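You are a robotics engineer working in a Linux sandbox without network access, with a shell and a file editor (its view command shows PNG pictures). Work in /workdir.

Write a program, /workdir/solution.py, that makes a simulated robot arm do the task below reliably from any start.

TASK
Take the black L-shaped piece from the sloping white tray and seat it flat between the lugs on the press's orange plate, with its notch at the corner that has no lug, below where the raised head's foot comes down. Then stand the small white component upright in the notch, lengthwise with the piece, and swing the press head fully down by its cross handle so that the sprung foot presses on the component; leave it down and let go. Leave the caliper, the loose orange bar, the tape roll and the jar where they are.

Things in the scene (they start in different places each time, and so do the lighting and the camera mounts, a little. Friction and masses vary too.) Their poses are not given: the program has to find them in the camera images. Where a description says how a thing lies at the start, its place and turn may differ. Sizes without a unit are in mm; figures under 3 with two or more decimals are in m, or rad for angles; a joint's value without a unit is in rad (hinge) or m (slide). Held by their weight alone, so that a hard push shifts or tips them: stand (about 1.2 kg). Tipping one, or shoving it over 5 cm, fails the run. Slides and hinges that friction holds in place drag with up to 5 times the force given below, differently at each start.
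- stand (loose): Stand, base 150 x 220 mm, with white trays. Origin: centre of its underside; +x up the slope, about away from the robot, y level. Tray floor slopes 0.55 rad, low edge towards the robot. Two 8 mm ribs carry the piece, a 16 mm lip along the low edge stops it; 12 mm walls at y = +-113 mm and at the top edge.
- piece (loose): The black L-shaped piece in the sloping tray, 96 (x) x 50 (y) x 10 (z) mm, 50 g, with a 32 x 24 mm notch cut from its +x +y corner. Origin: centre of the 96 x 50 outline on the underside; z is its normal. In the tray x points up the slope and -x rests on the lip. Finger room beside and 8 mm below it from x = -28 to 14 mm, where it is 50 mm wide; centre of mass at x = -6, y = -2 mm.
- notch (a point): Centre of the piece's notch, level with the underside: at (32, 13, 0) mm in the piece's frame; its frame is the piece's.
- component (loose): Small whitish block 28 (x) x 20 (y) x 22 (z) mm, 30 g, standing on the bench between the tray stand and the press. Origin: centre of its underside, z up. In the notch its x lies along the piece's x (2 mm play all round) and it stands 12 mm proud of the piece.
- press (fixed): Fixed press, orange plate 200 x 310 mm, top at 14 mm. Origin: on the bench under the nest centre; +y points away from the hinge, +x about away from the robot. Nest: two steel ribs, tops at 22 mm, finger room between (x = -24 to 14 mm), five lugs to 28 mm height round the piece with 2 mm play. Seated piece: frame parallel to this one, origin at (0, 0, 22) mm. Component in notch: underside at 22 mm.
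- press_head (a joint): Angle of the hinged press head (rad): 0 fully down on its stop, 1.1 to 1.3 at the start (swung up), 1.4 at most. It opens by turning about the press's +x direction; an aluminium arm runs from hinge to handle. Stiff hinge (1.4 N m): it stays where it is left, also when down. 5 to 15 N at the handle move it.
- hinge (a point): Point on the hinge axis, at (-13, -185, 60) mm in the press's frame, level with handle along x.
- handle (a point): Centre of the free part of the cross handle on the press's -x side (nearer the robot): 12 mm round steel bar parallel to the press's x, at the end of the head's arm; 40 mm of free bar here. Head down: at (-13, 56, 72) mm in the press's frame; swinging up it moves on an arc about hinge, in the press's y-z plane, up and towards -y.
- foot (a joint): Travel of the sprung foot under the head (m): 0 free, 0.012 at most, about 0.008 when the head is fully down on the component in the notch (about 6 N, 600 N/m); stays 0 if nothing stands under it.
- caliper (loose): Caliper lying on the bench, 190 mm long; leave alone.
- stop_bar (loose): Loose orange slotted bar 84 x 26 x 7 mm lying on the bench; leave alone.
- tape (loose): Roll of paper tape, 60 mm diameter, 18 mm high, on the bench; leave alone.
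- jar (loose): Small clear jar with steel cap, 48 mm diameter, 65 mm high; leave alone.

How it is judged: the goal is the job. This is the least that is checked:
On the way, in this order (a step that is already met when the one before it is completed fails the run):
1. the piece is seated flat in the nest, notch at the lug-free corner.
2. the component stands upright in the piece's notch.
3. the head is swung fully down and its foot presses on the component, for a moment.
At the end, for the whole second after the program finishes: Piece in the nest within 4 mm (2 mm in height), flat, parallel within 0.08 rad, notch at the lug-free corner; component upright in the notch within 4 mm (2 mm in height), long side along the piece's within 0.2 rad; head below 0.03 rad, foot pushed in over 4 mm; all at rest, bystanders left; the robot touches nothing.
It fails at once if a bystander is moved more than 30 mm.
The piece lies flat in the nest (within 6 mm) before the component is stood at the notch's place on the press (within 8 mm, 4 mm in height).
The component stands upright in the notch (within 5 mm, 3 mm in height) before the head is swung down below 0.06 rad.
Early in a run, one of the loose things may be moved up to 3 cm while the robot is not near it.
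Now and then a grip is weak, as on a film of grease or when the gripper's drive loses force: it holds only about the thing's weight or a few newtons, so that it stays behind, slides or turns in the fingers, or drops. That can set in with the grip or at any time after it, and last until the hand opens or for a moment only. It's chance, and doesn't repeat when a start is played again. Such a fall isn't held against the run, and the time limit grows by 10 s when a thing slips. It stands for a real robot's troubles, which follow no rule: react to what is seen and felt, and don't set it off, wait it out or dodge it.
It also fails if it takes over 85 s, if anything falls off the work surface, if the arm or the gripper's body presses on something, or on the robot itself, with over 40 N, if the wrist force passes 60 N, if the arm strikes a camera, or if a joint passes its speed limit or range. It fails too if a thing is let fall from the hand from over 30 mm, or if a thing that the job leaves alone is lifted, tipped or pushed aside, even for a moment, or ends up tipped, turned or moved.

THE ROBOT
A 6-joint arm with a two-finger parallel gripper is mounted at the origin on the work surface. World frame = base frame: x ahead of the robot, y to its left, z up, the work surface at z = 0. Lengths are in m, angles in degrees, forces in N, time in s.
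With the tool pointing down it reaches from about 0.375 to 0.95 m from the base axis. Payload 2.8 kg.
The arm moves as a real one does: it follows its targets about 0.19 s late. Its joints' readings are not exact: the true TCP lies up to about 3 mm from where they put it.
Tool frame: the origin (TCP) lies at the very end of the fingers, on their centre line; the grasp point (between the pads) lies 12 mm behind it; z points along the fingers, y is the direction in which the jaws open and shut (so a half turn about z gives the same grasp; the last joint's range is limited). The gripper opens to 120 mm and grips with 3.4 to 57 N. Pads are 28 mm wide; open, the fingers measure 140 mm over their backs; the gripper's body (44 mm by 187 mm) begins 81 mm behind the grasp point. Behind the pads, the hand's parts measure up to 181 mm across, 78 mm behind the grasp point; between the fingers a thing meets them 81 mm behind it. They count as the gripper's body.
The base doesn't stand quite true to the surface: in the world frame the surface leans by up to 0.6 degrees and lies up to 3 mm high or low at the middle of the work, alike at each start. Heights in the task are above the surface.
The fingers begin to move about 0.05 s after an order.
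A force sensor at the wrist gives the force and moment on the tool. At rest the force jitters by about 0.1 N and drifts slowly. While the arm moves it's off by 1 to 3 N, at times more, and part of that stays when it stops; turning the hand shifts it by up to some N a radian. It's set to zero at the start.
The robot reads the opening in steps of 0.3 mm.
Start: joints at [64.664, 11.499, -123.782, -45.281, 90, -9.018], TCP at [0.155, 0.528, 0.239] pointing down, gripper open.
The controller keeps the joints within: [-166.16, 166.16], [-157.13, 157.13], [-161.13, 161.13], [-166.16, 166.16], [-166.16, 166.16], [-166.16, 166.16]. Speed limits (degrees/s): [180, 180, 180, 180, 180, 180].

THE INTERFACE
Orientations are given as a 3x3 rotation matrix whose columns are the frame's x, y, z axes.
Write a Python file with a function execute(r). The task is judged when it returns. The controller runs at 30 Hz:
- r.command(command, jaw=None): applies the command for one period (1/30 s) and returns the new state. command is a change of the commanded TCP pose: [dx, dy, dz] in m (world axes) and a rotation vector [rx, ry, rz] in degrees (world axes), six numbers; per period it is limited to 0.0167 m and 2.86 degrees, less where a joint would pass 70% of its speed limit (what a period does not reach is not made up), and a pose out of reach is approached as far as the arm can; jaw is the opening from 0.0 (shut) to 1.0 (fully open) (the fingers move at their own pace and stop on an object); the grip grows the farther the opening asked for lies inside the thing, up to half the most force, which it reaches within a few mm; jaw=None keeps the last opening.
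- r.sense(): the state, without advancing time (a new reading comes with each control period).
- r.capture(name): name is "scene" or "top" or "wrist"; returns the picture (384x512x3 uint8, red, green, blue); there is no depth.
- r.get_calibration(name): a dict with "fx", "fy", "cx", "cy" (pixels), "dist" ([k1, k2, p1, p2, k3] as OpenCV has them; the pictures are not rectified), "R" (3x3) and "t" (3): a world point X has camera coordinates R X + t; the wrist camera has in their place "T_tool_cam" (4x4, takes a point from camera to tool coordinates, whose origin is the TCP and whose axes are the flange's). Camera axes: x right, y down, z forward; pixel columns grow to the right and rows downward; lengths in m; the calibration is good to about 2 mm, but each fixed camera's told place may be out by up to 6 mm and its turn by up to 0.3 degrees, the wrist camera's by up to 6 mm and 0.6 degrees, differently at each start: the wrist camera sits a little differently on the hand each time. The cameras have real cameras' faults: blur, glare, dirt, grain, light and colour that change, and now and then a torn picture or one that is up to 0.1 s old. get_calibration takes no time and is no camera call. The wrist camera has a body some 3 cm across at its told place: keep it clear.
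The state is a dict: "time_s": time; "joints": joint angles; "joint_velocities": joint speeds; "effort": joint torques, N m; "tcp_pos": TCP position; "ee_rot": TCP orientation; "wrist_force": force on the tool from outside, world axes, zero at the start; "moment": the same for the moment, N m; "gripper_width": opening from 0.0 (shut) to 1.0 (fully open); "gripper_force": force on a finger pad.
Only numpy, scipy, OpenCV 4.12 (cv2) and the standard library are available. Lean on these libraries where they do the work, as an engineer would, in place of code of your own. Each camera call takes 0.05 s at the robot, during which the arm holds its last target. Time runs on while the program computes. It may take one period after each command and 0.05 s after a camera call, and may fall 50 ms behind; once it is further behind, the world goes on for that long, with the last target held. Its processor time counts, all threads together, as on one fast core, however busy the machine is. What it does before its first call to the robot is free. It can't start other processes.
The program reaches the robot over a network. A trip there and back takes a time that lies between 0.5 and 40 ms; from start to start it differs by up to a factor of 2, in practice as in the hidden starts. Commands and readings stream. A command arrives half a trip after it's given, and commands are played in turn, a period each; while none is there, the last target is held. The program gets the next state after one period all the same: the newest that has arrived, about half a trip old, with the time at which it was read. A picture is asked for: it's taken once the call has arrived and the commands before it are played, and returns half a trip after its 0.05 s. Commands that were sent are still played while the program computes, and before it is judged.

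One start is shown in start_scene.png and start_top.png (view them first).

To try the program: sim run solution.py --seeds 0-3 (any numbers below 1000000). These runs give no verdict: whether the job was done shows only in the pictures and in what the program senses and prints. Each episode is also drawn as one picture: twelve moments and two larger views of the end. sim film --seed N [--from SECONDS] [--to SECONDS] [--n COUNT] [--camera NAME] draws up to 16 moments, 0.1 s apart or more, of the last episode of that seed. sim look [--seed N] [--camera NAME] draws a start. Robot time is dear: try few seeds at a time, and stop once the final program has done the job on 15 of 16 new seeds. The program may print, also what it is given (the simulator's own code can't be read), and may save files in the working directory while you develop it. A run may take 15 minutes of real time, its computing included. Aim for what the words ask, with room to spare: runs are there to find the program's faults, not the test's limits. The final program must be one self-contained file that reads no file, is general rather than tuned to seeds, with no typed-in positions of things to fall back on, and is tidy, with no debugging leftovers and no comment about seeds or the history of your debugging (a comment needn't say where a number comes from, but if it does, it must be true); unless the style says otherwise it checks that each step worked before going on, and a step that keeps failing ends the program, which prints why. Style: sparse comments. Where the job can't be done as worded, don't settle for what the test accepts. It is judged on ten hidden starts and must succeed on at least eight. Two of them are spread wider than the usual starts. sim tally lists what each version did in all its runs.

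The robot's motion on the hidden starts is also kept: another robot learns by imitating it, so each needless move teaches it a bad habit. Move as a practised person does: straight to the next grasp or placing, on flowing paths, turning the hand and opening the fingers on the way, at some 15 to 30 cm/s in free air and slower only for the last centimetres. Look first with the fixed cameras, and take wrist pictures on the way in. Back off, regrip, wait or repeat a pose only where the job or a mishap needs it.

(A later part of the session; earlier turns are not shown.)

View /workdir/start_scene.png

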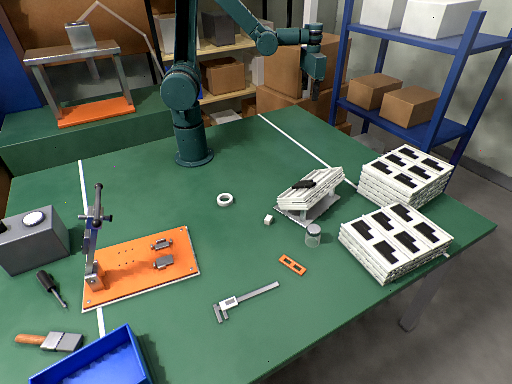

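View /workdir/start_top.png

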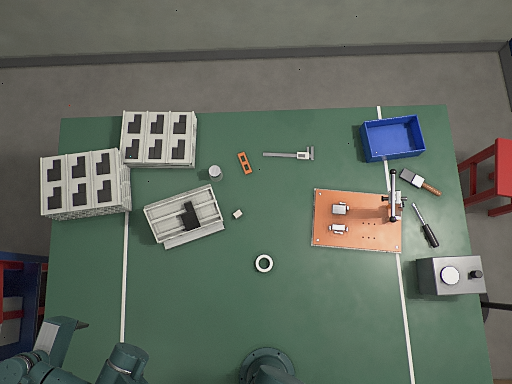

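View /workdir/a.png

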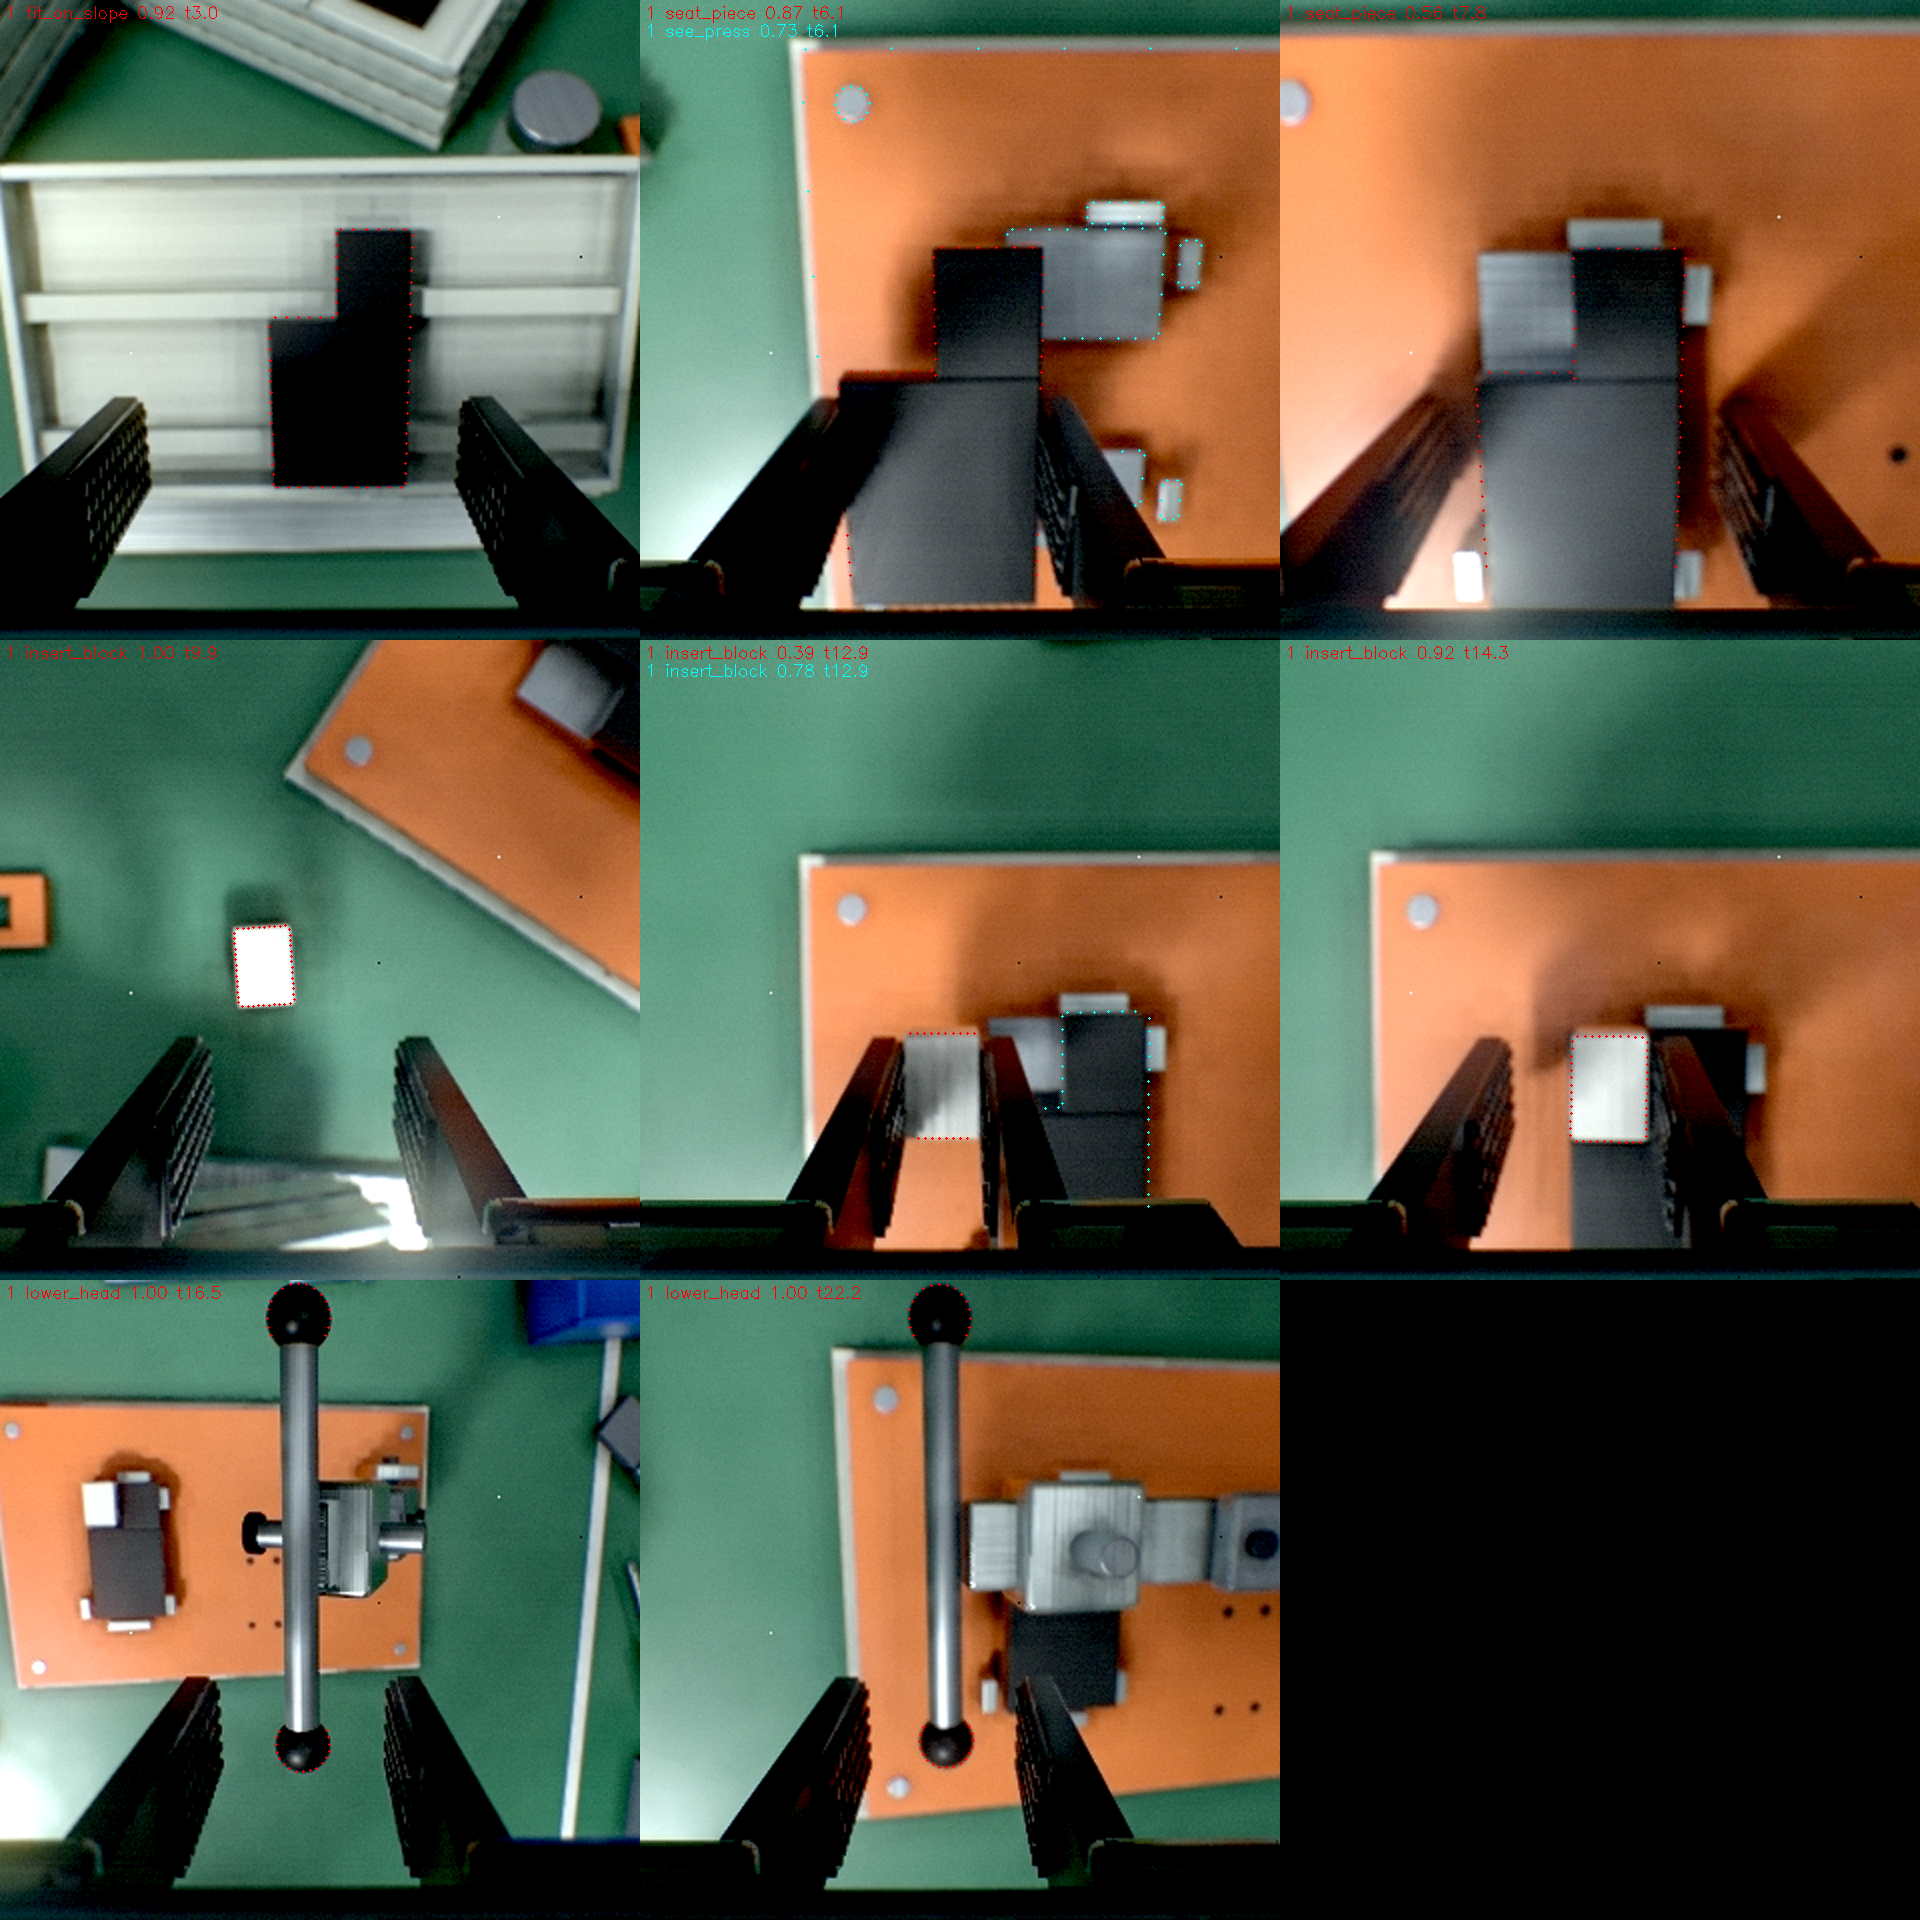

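```bash
cd /workdir; cat > fl.py <<'E'
import sys,pickle,numpy as np
np.set_printoptions(precision=1,suppress=True,linewidth=200)
log,pics,fits,cal=pickle.load(open(f'd/r{sys.argv[1]}.pkl','rb'))
P=np.array([.155,.528,.239])+np.cumsum([l[0][:3] for l in log],0)
R=np.array(sys.argv[2:],float).reshape(-1,2)
for p,(c,j,s) in zip(P,log):
    if any(a<=s['time_s']<=b for a,b in R): print('%.2f'%s['time_s'],p*1e3,s['tcp_pos']*1e3,s['wrist_force'],'%.1f %.1f'%(s['gripper_width']*120,s['gripper_force']),'%.1f'%abs(s['joint_velocities']).max())
E
python3 fl.py 1 2.5 3.1 3.7 4.4 6.8 8.0 10.6 11.4 13.6 14.4 17.1 17.8 20.5 21.6
```

View /workdir/pics/film_15_1.png

```text
2.52 [517.6 215.  151.8] [484.3 242.9 169.9] [-0.7  0.8  2.8] 84.9 0.0 27.5
2.55 [519.7 213.2 149.2] [490.4 237.5 167.3] [-0.4  0.6 -1. ] 84.9 0.0 25.7
2.58 [521.  212.  146.7] [496.  232.6 164.7] [0.5 1.5 0.1] 84.9 0.0 23.8
2.62 [521.6 211.5 144.7] [501.1 228.  162. ] [1.  0.3 2.8] 84.9 0.0 22.1
2.65 [521.8 211.4 143.5] [505.6 224.  159.3] [0.7 0.3 1.5] 84.9 0.0 20.4
2.68 [521.8 211.4 143. ] [509.4 220.5 156.7] [ 0.2 -1.5  1.4] 84.9 0.0 19.2
2.72 [521.8 211.4 143. ] [512.6 217.6 154.2] [ 0.5 -1.6  1.1] 84.9 0.0 17.6
2.75 [521.8 211.4 143. ] [515.  215.4 151.7] [-0.1 -0.8  1.7] 84.9 0.0 15.9
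2.78 [521.8 211.4 143. ] [516.8 213.9 149.5] [-0.  -0.   1.8] 84.9 0.0 13.7
2.82 [521.8 211.4 143. ] [518.  213.  147.6] [-0.6 -0.5  1.1] 84.9 0.0 10.7
2.85 [521.8 211.4 143. ] [518.9 212.3 146.2] [ 0.2 -0.1  0.1] 84.9 0.0 8.0
2.88 [521.8 211.4 143. ] [519.5 212.  145.2] [-0.6  0.4  0.3] 84.9 0.0 5.6
2.92 [521.8 211.4 143. ] [519.9 211.8 144.5] [-0.6 -0.1  0.2] 84.9 0.0 4.0
2.95 [521.8 211.4 143. ] [520.2 211.7 144.1] [-0.9 -0.   0.2] 84.9 0.0 2.8
2.98 [521.8 211.4 143. ] [520.4 211.6 143.8] [-0.8  0.2  0.2] 84.9 0.0 2.0
3.02 [521.8 211.4 143. ] [520.6 211.6 143.6] [-0.4  0.2  0.2] 84.9 0.0 1.5
3.05 [521.8 211.4 143. ] [520.8 211.6 143.5] [-0.5 -0.1  0.2] 84.9 0.0 1.1
3.71 [557.2 217.2  87.1] [543.1 211.2 110.7] [-0.6  0.1  0. ] 84.9 0.0 21.4
3.74 [558.2 217.7  85.2] [545.7 211.6 106.5] [0.9 0.3 0.4] 84.9 0.0 21.2
3.77 [558.8 218.   84.1] [548.2 211.9 102.3] [0.2 0.9 0.2] 84.9 0.0 20.6
3.81 [559.1 218.2  83.7] [550.5 212.3  98.3] [ 0.2 -0.3  0.1] 84.9 0.0 19.2
3.84 [559.1 218.2  83.7] [552.6 212.6  94.6] [-0.4  0.9 -0.6] 84.9 0.0 17.1
3.88 [559.1 218.2  83.7] [554.4 212.9  91.3] [-0.6  0.5 -1.4] 84.9 0.0 14.5
3.91 [559.1 218.2  83.7] [555.9 213.2  88.7] [-1.4 -0.1 -0.8] 84.9 0.0 11.3
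3.94 [559.1 218.2  83.7] [556.8 213.9  86.8] [-0.9 -0.3 -2.1] 84.9 0.0 8.1
3.98 [559.1 218.2  83.7] [557.4 214.7  85.5] [-1.   0.6 -1.2] 84.9 0.0 5.4
4.01 [559.1 218.2  83.7] [557.9 215.2  84.7] [-0.7  0.7 -0.6] 84.9 0.0 3.6
4.04 [559.1 218.2  83.7] [558.2 215.6  84.2] [-0.5  0.7  0.2] 84.9 0.0 2.5
4.08 [559.1 218.2  83.7] [558.4 216.1  84. ] [-0.5  0.4  0.1] 84.6 0.0 1.9
4.11 [559.1 218.2  83.7] [558.5 216.5  83.8] [-0.1  0.4  0.2] 80.3 0.0 1.3
4.14 [559.1 218.2  83.7] [558.6 216.8  83.8] [-0.2  0.5  0.5] 73.4 0.0 0.9
4.17 [559.1 218.2  83.7] [558.7 217.1  83.7] [-0.3  0.1  0.3] 65.3 0.0 1.0
4.21 [559.1 218.2  83.7] [558.7 217.3  83.7] [-0.2 -0.   0.3] 56.4 0.0 0.8
4.24 [559.1 218.2  83.7] [558.7 217.5  83.7] [-0.5  0.3  0.5] 49.8 28.5 3.3
4.28 [559.1 218.2  83.7] [558.7 217.6  83.7] [-1.  -0.5  0.9] 49.8 28.4 0.6
4.31 [558.7 218.   84.4] [558.7 217.6  83.7] [-1.6 -0.9  1.8] 49.8 28.4 0.8
4.34 [558.2 217.7  85.2] [558.7 217.6  83.8] [-1.9 -1.2  2.1] 49.8 28.4 0.9
4.38 [557.2 217.   87.1] [558.7 217.5  83.7] [-2.  -1.3  2.5] 49.8 28.4 0.2
6.81 [566.8 -95.6  28.4] [566.1 -87.1  38.8] [-0.8  0.5 -1.5] 49.8 28.4 10.2
6.84 [566.8 -95.6  27.8] [566.1 -89.8  36.7] [-0.6  0.6 -1.6] 49.8 28.4 10.5
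6.88 [566.8 -95.6  27.1] [566.  -91.8  34.6] [ 0.5 -0.3 -0. ] 49.8 28.4 10.0
6.91 [566.8 -95.6  26.4] [565.8 -93.2  32.5] [-1.3 -0.2 -0.9] 49.8 28.4 8.4
6.94 [566.8 -95.6  25.8] [565.6 -94.1  30.9] [-1.   0.6 -0.2] 49.8 28.4 7.1
6.97 [566.8 -95.6  25.1] [565.6 -94.6  29.5] [-1.3  0.5 -0. ] 49.8 28.4 5.6
7.01 [566.8 -95.6  24.4] [565.6 -95.   28.5] [-0.8  0.1 -0.3] 49.8 28.4 4.7
7.04 [566.8 -95.6  23.8] [565.8 -95.3  27.7] [-0.1  0.5 -0.2] 49.8 28.4 4.1
7.08 [566.8 -95.6  23.1] [566.  -95.5  27. ] [-0.4  0.4  0.7] 49.8 28.4 3.8
7.11 [566.8 -95.6  22.4] [566.1 -95.6  26.4] [-0.6  1.1  0.3] 49.8 28.4 3.5
7.14 [566.8 -95.6  21.8] [566.2 -95.7  25.7] [-0.5  0.8  0.2] 49.8 28.4 3.5
7.17 [566.8 -95.6  21.1] [566.2 -95.7  25. ] [-0.9  0.7 -0.2] 49.8 28.4 3.4
7.21 [566.8 -95.6  20.4] [566.2 -95.8  24.4] [-0.8  0.2 -0.4] 49.8 28.4 3.3
7.24 [566.8 -95.6  19.8] [566.3 -95.8  23.7] [-0.5 -0.1 -0.5] 49.8 28.4 3.4
7.28 [566.8 -95.6  19.1] [566.3 -95.8  23. ] [-0.4 -0.4 -0.3] 49.8 28.4 3.3
7.31 [566.8 -95.6  18.4] [566.3 -95.9  22.3] [-0.8 -0.1  0.2] 49.8 28.4 3.3
7.34 [566.8 -95.6  17.8] [566.3 -95.9  21.7] [-1.   0.2  0.1] 49.8 28.4 3.4
7.38 [566.8 -95.6  17.1] [566.3 -95.9  21. ] [-1.   0.2  0.1] 49.8 28.4 3.3
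7.41 [566.8 -95.6  16.4] [566.2 -95.9  20.3] [-0.7 -0.3  0.2] 49.8 28.4 3.2
7.44 [566.8 -95.6  15.8] [566.3 -96.   19.7] [-0.7  0.4  0.6] 49.8 28.4 3.2
7.47 [566.8 -95.6  15.1] [566.3 -95.8  19. ] [-0.4  0.4  0.8] 49.8 28.4 3.3
7.51 [566.8 -95.6  14.4] [566.3 -95.8  18.3] [-0.7 -0.2  0.4] 49.8 28.4 3.2
7.54 [566.8 -95.6  14.1] [566.3 -95.8  17.6] [-1.   0.2  0.3] 49.8 28.4 3.2
7.58 [566.8 -95.6  14.1] [566.3 -95.9  17. ] [-4.9  1.3  8.1] 49.8 28.4 7.7
7.61 [566.8 -95.6  17.3] [566.9 -96.   17. ] [-2.1  0.7  4.3] 49.8 28.4 3.4
7.64 [566.8 -95.6  17.3] [567.1 -96.1  17. ] [-8.8  2.2 15.8] 49.8 28.4 3.8
7.67 [566.8 -95.6  17.3] [567.1 -96.1  16.9] [-14.2   3.4  23.6] 49.8 28.4 2.6
7.71 [566.8 -95.6  17.3] [567.1 -96.   16.8] [-2.3  0.8  4.2] 50.1 0.7 5.4
7.74 [566.8 -95.6  17.3] [567.5 -96.1  16. ] [ 1.5 -0.2  1.9] 54.4 0.0 3.2
7.78 [566.8 -95.6  17.3] [567.  -94.9  15.7] [-4.4  6.9  8.9] 61.3 3.4 18.0
7.81 [566.8 -95.6  17.3] [567.  -95.8  16.3] [-3.3 -1.6  1.5] 67.6 0.0 17.1
7.84 [566.8 -95.6  17.3] [568.3 -95.8  16.5] [0.6 1.1 1.7] 70.8 0.0 14.3
7.97 [566.8 -95.6  17.9] [567.5 -95.9  16.4] [-0.4  0.8  1.4] 73.7 0.0 1.5
10.60 [645.2  60.6  21.1] [637.9  65.9  48.4] [1.3 0.4 0.5] 50.1 0.0 20.8
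10.63 [645.2  60.6  18.1] [639.6  64.7  44.1] [ 0.3 -0.  -0.7] 50.1 0.0 21.2
10.67 [645.2  60.6  15.9] [640.9  63.7  39.6] [-1.2  0.4  0.8] 50.1 0.0 21.3
10.70 [645.2  60.6  14.7] [641.9  62.9  35. ] [-0.7 -0.   1.6] 50.1 0.0 20.8
10.73 [645.2  60.6  14.2] [642.5  62.3  30.4] [-1.2  0.3 -0.3] 50.1 0.0 19.5
10.77 [645.2  60.6  14.2] [642.8  62.   26.1] [-1.5  1.4 -0.5] 50.1 0.0 17.6
10.80 [645.2  60.6  14.2] [642.8  61.8  22.3] [-1.8  2.2 -0.6] 50.1 0.0 14.8
10.83 [645.2  60.6  14.2] [642.8  61.7  19.2] [-2.   2.2  0.2] 50.1 0.0 11.4
10.87 [645.2  60.6  14.2] [643.   61.5  17. ] [-2.   1.  -0.1] 50.1 0.0 8.4
10.90 [645.2  60.6  14.2] [643.2  61.3  15.6] [-0.7  1.1  0.5] 50.1 0.0 5.4
10.93 [645.2  60.6  14.2] [643.6  61.2  14.8] [-0.7  0.9  0.6] 50.1 0.0 4.1
10.97 [645.2  60.6  14.2] [644.   61.1  14.5] [-0.7  0.9  0.9] 50.1 0.0 2.9
11.00 [645.2  60.6  14.2] [644.3  61.   14.4] [-0.7  0.3  0.6] 49.5 0.0 2.0
11.03 [645.2  60.6  14.2] [644.6  60.9  14.4] [-0.8  0.7  0.9] 45.5 0.0 1.5
11.07 [645.2  60.6  14.2] [644.8  60.8  14.4] [-1.   0.9  0.8] 38.6 0.0 0.9
11.10 [645.2  60.6  14.2] [644.9  60.7  14.4] [-0.7  0.8  0.7] 30.2 0.0 0.7
11.13 [645.2  60.6  14.2] [644.9  60.7  14.3] [-0.7  0.9  0.6] 21.3 0.0 0.4
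11.17 [645.2  60.6  14.2] [645.   60.7  14.4] [-0.6  0.7  0.7] 19.9 28.5 0.3
11.20 [645.2  60.6  14.2] [645.   60.6  14.4] [-0.7  1.   1. ] 19.9 28.5 0.6
11.23 [645.2  60.6  14.9] [645.1  60.6  14.4] [-0.9  0.9  1.2] 19.9 28.5 0.2
11.27 [645.2  60.6  16. ] [645.1  60.5  14.4] [-0.8  1.   1.2] 19.9 28.5 0.2
11.30 [645.2  60.5  18.1] [645.1  60.5  14.4] [-1.   1.1  1.4] 19.9 28.5 0.3
11.33 [645.   60.2  21.1] [645.1  60.5  14.4] [-0.9  0.9  1.4] 19.9 28.5 0.5
11.37 [644.7  59.7  24.8] [645.1  60.5  14.4] [-0.9  0.9  1.7] 19.9 28.5 0.3
11.40 [644.1  58.6  29.4] [645.2  60.5  14.4] [-0.9  0.9  1.7] 19.9 28.5 0.2
13.62 [606.1 -83.6  39.8] [603.9 -81.5  43.9] [-0.2 -0.2  0.1] 19.9 28.5 6.1
13.66 [606.1 -83.6  39.1] [604.  -82.1  42.7] [ 0.1 -0.   0. ] 19.9 28.5 5.1
13.69 [606.1 -83.6  38.5] [604.3 -82.6  41.9] [-0.2 -0.2 -0.4] 19.9 28.5 4.4
13.72 [606.1 -83.6  37.8] [604.5 -82.9  41.2] [-0.5  0.1 -0.2] 19.9 28.5 3.9
13.76 [606.1 -83.6  37.1] [604.7 -83.1  40.6] [-0.3  0.2  0.5] 19.9 28.5 3.6
13.79 [606.1 -83.6  36.5] [604.9 -83.2  39.9] [-0.2  0.1  0. ] 19.9 28.5 3.4
13.82 [606.1 -83.6  35.8] [605.1 -83.3  39.4] [ 0.1  0.2 -0.6] 19.9 28.5 3.5
13.86 [606.1 -83.6  35.1] [605.2 -83.4  38.8] [-0.2  0.5 -0.5] 19.9 28.5 3.4
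13.89 [606.1 -83.6  34.5] [605.3 -83.4  38.1] [-0.3 -0.2 -0.1] 19.9 28.5 3.3
13.93 [606.1 -83.6  33.8] [605.4 -83.4  37.5] [-0.6  0.6  0.2] 19.9 28.5 3.2
13.96 [606.1 -83.6  33.1] [605.5 -83.5  36.9] [-0.8  0.9  0.3] 19.9 28.5 3.3
13.99 [606.1 -83.6  32.5] [605.5 -83.5  36.3] [-0.6  0.5  1.1] 19.9 29.3 3.4
14.03 [606.1 -83.6  32.1] [605.8 -83.6  36.1] [-4.7  1.3  6.6] 19.9 30.6 4.3
14.06 [606.1 -83.6  36.4] [606.1 -83.7  36.1] [-6.2  1.6  9.8] 19.9 31.1 4.9
14.09 [606.1 -83.6  36.4] [606.5 -83.8  36.1] [-7.   2.1 12.9] 19.9 31.5 4.2
14.12 [606.1 -83.6  36.4] [606.9 -83.9  36.1] [-7.8  2.5 15.1] 19.9 32.0 3.7
14.16 [606.1 -83.6  36.4] [607.2 -83.9  36.1] [-5.3  2.  12.4] 20.1 4.6 4.6
14.19 [606.1 -83.6  36.4] [607.2 -82.5  35.9] [-5.9  5.9 15.2] 24.5 6.6 2.2
14.22 [606.1 -83.6  36.4] [607.3 -79.7  36. ] [-15.6  14.3  24.4] 31.1 10.9 13.4
14.26 [606.1 -83.6  36.4] [607.4 -77.6  36. ] [-20.3  18.1  28.3] 35.4 13.3 5.8
14.38 [606.2 -83.2  37.1] [607.5 -75.7  36.1] [-25.3  23.9  33. ] 39.4 16.2 0.9
17.12 [ 558.7 -190.7  273.2] [ 560.8 -187.7  303.2] [-0.4  0.6  0.2] 44.9 0.0 23.3
17.15 [ 558.7 -191.2  270.4] [ 560.9 -188.3  298.9] [0.5 1.6 0.3] 44.9 0.0 23.5
17.18 [ 558.7 -191.5  268.5] [ 560.9 -189.   294.5] [0.1 1.1 0.3] 44.9 0.0 23.0
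17.22 [ 558.7 -191.7  267.3] [ 560.7 -189.6  289.9] [-0.3  0.7 -0.7] 44.9 0.0 21.8
17.25 [ 558.7 -191.8  266.9] [ 560.4 -190.3  285.3] [-0.8  0.3 -0.7] 44.9 0.0 19.9
17.28 [ 558.7 -191.8  266.9] [ 560.1 -190.8  281.1] [ 0.1 -0.5 -0.5] 44.9 0.0 17.9
17.32 [ 558.7 -191.8  266.9] [ 559.9 -191.2  277.4] [ 0.  -0.4 -1.1] 44.9 0.0 15.3
17.35 [ 558.7 -191.8  266.9] [ 559.7 -191.6  274.4] [-0.5 -0.3 -1.2] 44.9 0.0 12.6
17.38 [ 558.7 -191.8  266.9] [ 559.4 -191.9  272.1] [-0.9 -0.1 -1.3] 44.9 0.0 9.7
17.42 [ 558.7 -191.8  266.9] [ 559.3 -192.   270.5] [-0.8 -0.1 -0.4] 44.9 0.0 7.3
17.45 [ 558.7 -191.8  266.9] [ 559.2 -192.2  269.4] [-0.5  0.5  0.9] 44.9 0.0 5.6
17.48 [ 558.7 -191.8  266.9] [ 559.1 -192.2  268.8] [-0.2  0.4  0.3] 44.9 0.0 4.0
17.52 [ 558.7 -191.8  266.9] [ 559.1 -192.4  268.5] [-0.1  0.5  0.5] 44.6 0.0 3.1
17.55 [ 558.7 -191.8  266.9] [ 559.1 -192.4  268.3] [-0.3  0.5  0.4] 40.3 0.0 2.0
17.58 [ 558.7 -191.8  266.9] [ 559.1 -192.4  268.1] [-0.3  0.5  0.6] 33.4 0.0 1.5
17.62 [ 558.7 -191.8  266.9] [ 559.  -192.3  267.8] [-0.6  0.6  0.6] 25.3 0.0 0.9
17.65 [ 558.7 -191.8  266.9] [ 558.9 -192.3  267.7] [-0.7  0.3  0.6] 16.4 0.0 0.8
17.68 [ 558.7 -191.8  266.9] [ 559.1 -191.   267.3] [ 2.6  2.3 -2.6] 11.5 28.5 7.9
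17.72 [ 558.7 -191.8  266.9] [ 559.1 -191.   267.3] [-1.5  5.4  3.3] 11.5 28.5 5.3
17.75 [ 558.7 -191.4  266.7] [ 559.1 -191.   267.2] [-0.9  5.7  4.1] 11.5 28.5 2.4
17.78 [ 558.7 -190.5  266.5] [ 559.1 -191.   267.3] [-0.3  4.4  3. ] 11.5 28.5 1.2
20.52 [559.  -39.4  51.9] [561.7 -43.5  58.8] [12.5  0.8  7.2] 10.6 28.5 3.4
20.55 [559.  -39.3  51.2] [561.7 -43.5  58.1] [12.3  0.5  7. ] 10.6 28.5 3.4
20.58 [559.  -39.3  50.6] [561.7 -43.4  57.4] [11.7  0.3  7.3] 10.6 28.5 3.2
20.62 [559.  -39.3  49.9] [561.7 -43.4  56.8] [11.4  0.2  7.1] 10.6 28.5 3.3
20.65 [559.  -39.3  49.2] [561.7 -43.3  56.1] [11.6  0.9  7.5] 10.6 28.5 3.3
20.68 [559.  -39.2  48.6] [561.7 -43.3  55.5] [11.4  0.6  8.4] 10.6 28.5 3.3
20.72 [559.  -39.2  47.9] [561.7 -43.2  54.9] [11.5  0.8  8.5] 10.6 28.5 3.3
20.75 [559.  -39.2  47.2] [561.7 -43.2  54.2] [11.2  0.8  8. ] 10.6 28.5 3.2
20.78 [559.  -39.2  46.6] [561.7 -43.2  53.6] [11.   0.9  9. ] 10.6 28.5 3.3
20.82 [559.  -39.2  45.9] [561.7 -43.1  52.9] [10.7  0.7  8.8] 10.6 28.5 3.3
20.85 [559.  -39.1  45.2] [561.7 -43.1  52.2] [10.4  1.   9.1] 10.6 28.5 3.4
20.88 [559.  -39.1  44.6] [561.7 -43.1  51.6] [9.9 0.4 9.2] 10.6 28.5 3.2
20.92 [559.  -39.1  43.9] [561.8 -43.   51. ] [10.   0.8  9.2] 10.6 28.5 3.1
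20.95 [561.8 -43.   51. ] [561.7 -43.   50.3] [10.3  1.   9.1] 10.6 28.5 3.2
20.98 [561.8 -43.   51. ] [561.8 -43.   49.7] [ 7.   2.3 14.9] 10.6 28.5 5.8
21.02 [561.8 -43.   51. ] [561.8 -43.   49.7] [ 3.7  2.8 19.1] 10.6 28.5 2.5
21.05 [561.8 -43.   51. ] [561.8 -43.   49.6] [ 5.9  1.1 12.8] 11.2 6.5 5.9
21.08 [561.8 -43.   51. ] [558.8 -42.7  46.7] [-0.5  0.   0.1] 15.3 0.0 8.1
21.12 [561.8 -43.   51. ] [555.9 -42.7  44.3] [-3.9  0.8 -5.1] 22.4 0.0 3.9
21.15 [561.8 -43.   51. ] [557.6 -42.7  45.7] [-1.5  0.6 -2. ] 30.2 0.0 5.8
21.18 [561.8 -43.   51. ] [560.4 -42.9  48.2] [1.1 1.1 2.3] 35.1 0.0 3.4
21.22 [561.7 -42.9  51.4] [559.9 -43.2  47.8] [0.1 0.1 2.3] 37.7 0.0 3.5
21.25 [561.7 -42.7  52.7] [557.5 -42.9  45.6] [-2.3 -0.8 -2.3] 38.9 0.0 3.1
21.28 [561.7 -42.3  54.8] [557.  -42.5  45.2] [-1.9  1.  -2.5] 39.4 0.0 1.8
21.32 [561.7 -41.8  57.8] [559.  -42.7  47. ] [-0.7  0.2  0.8] 39.7 0.0 3.6
21.35 [561.7 -41.1  61.6] [560.  -43.2  47.9] [1.1 0.  2.5] 39.7 0.0 1.6
21.38 [561.6 -40.3  66.3] [558.7 -43.1  47.3] [-0.9 -0.8 -0.6] 40.0 0.0 4.0
21.42 [561.6 -39.3  71.8] [558.1 -42.7  47.6] [-2.  1. -1.] 40.0 0.0 5.7
21.45 [561.5 -38.1  78.2] [559.4 -42.8  49.9] [-0.  -0.   0.1] 40.0 0.0 11.1
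21.48 [561.5 -36.8  85.4] [560.7 -43.4  53.4] [ 0.4 -0.2 -0.5] 40.0 0.0 14.8
21.52 [561.4 -35.5  92.6] [561.  -43.5  56.7] [-1.2  0.2 -0.5] 40.0 0.0 17.2
21.55 [561.3 -34.4  99. ] [561.2 -43.   60.4] [-1.9  0.7 -0.5] 40.0 0.0 21.0
21.58 [561.3 -33.4 104.6] [562.  -42.4  65.4] [-1.5 -0.4 -0.3] 40.0 0.0 25.3
```

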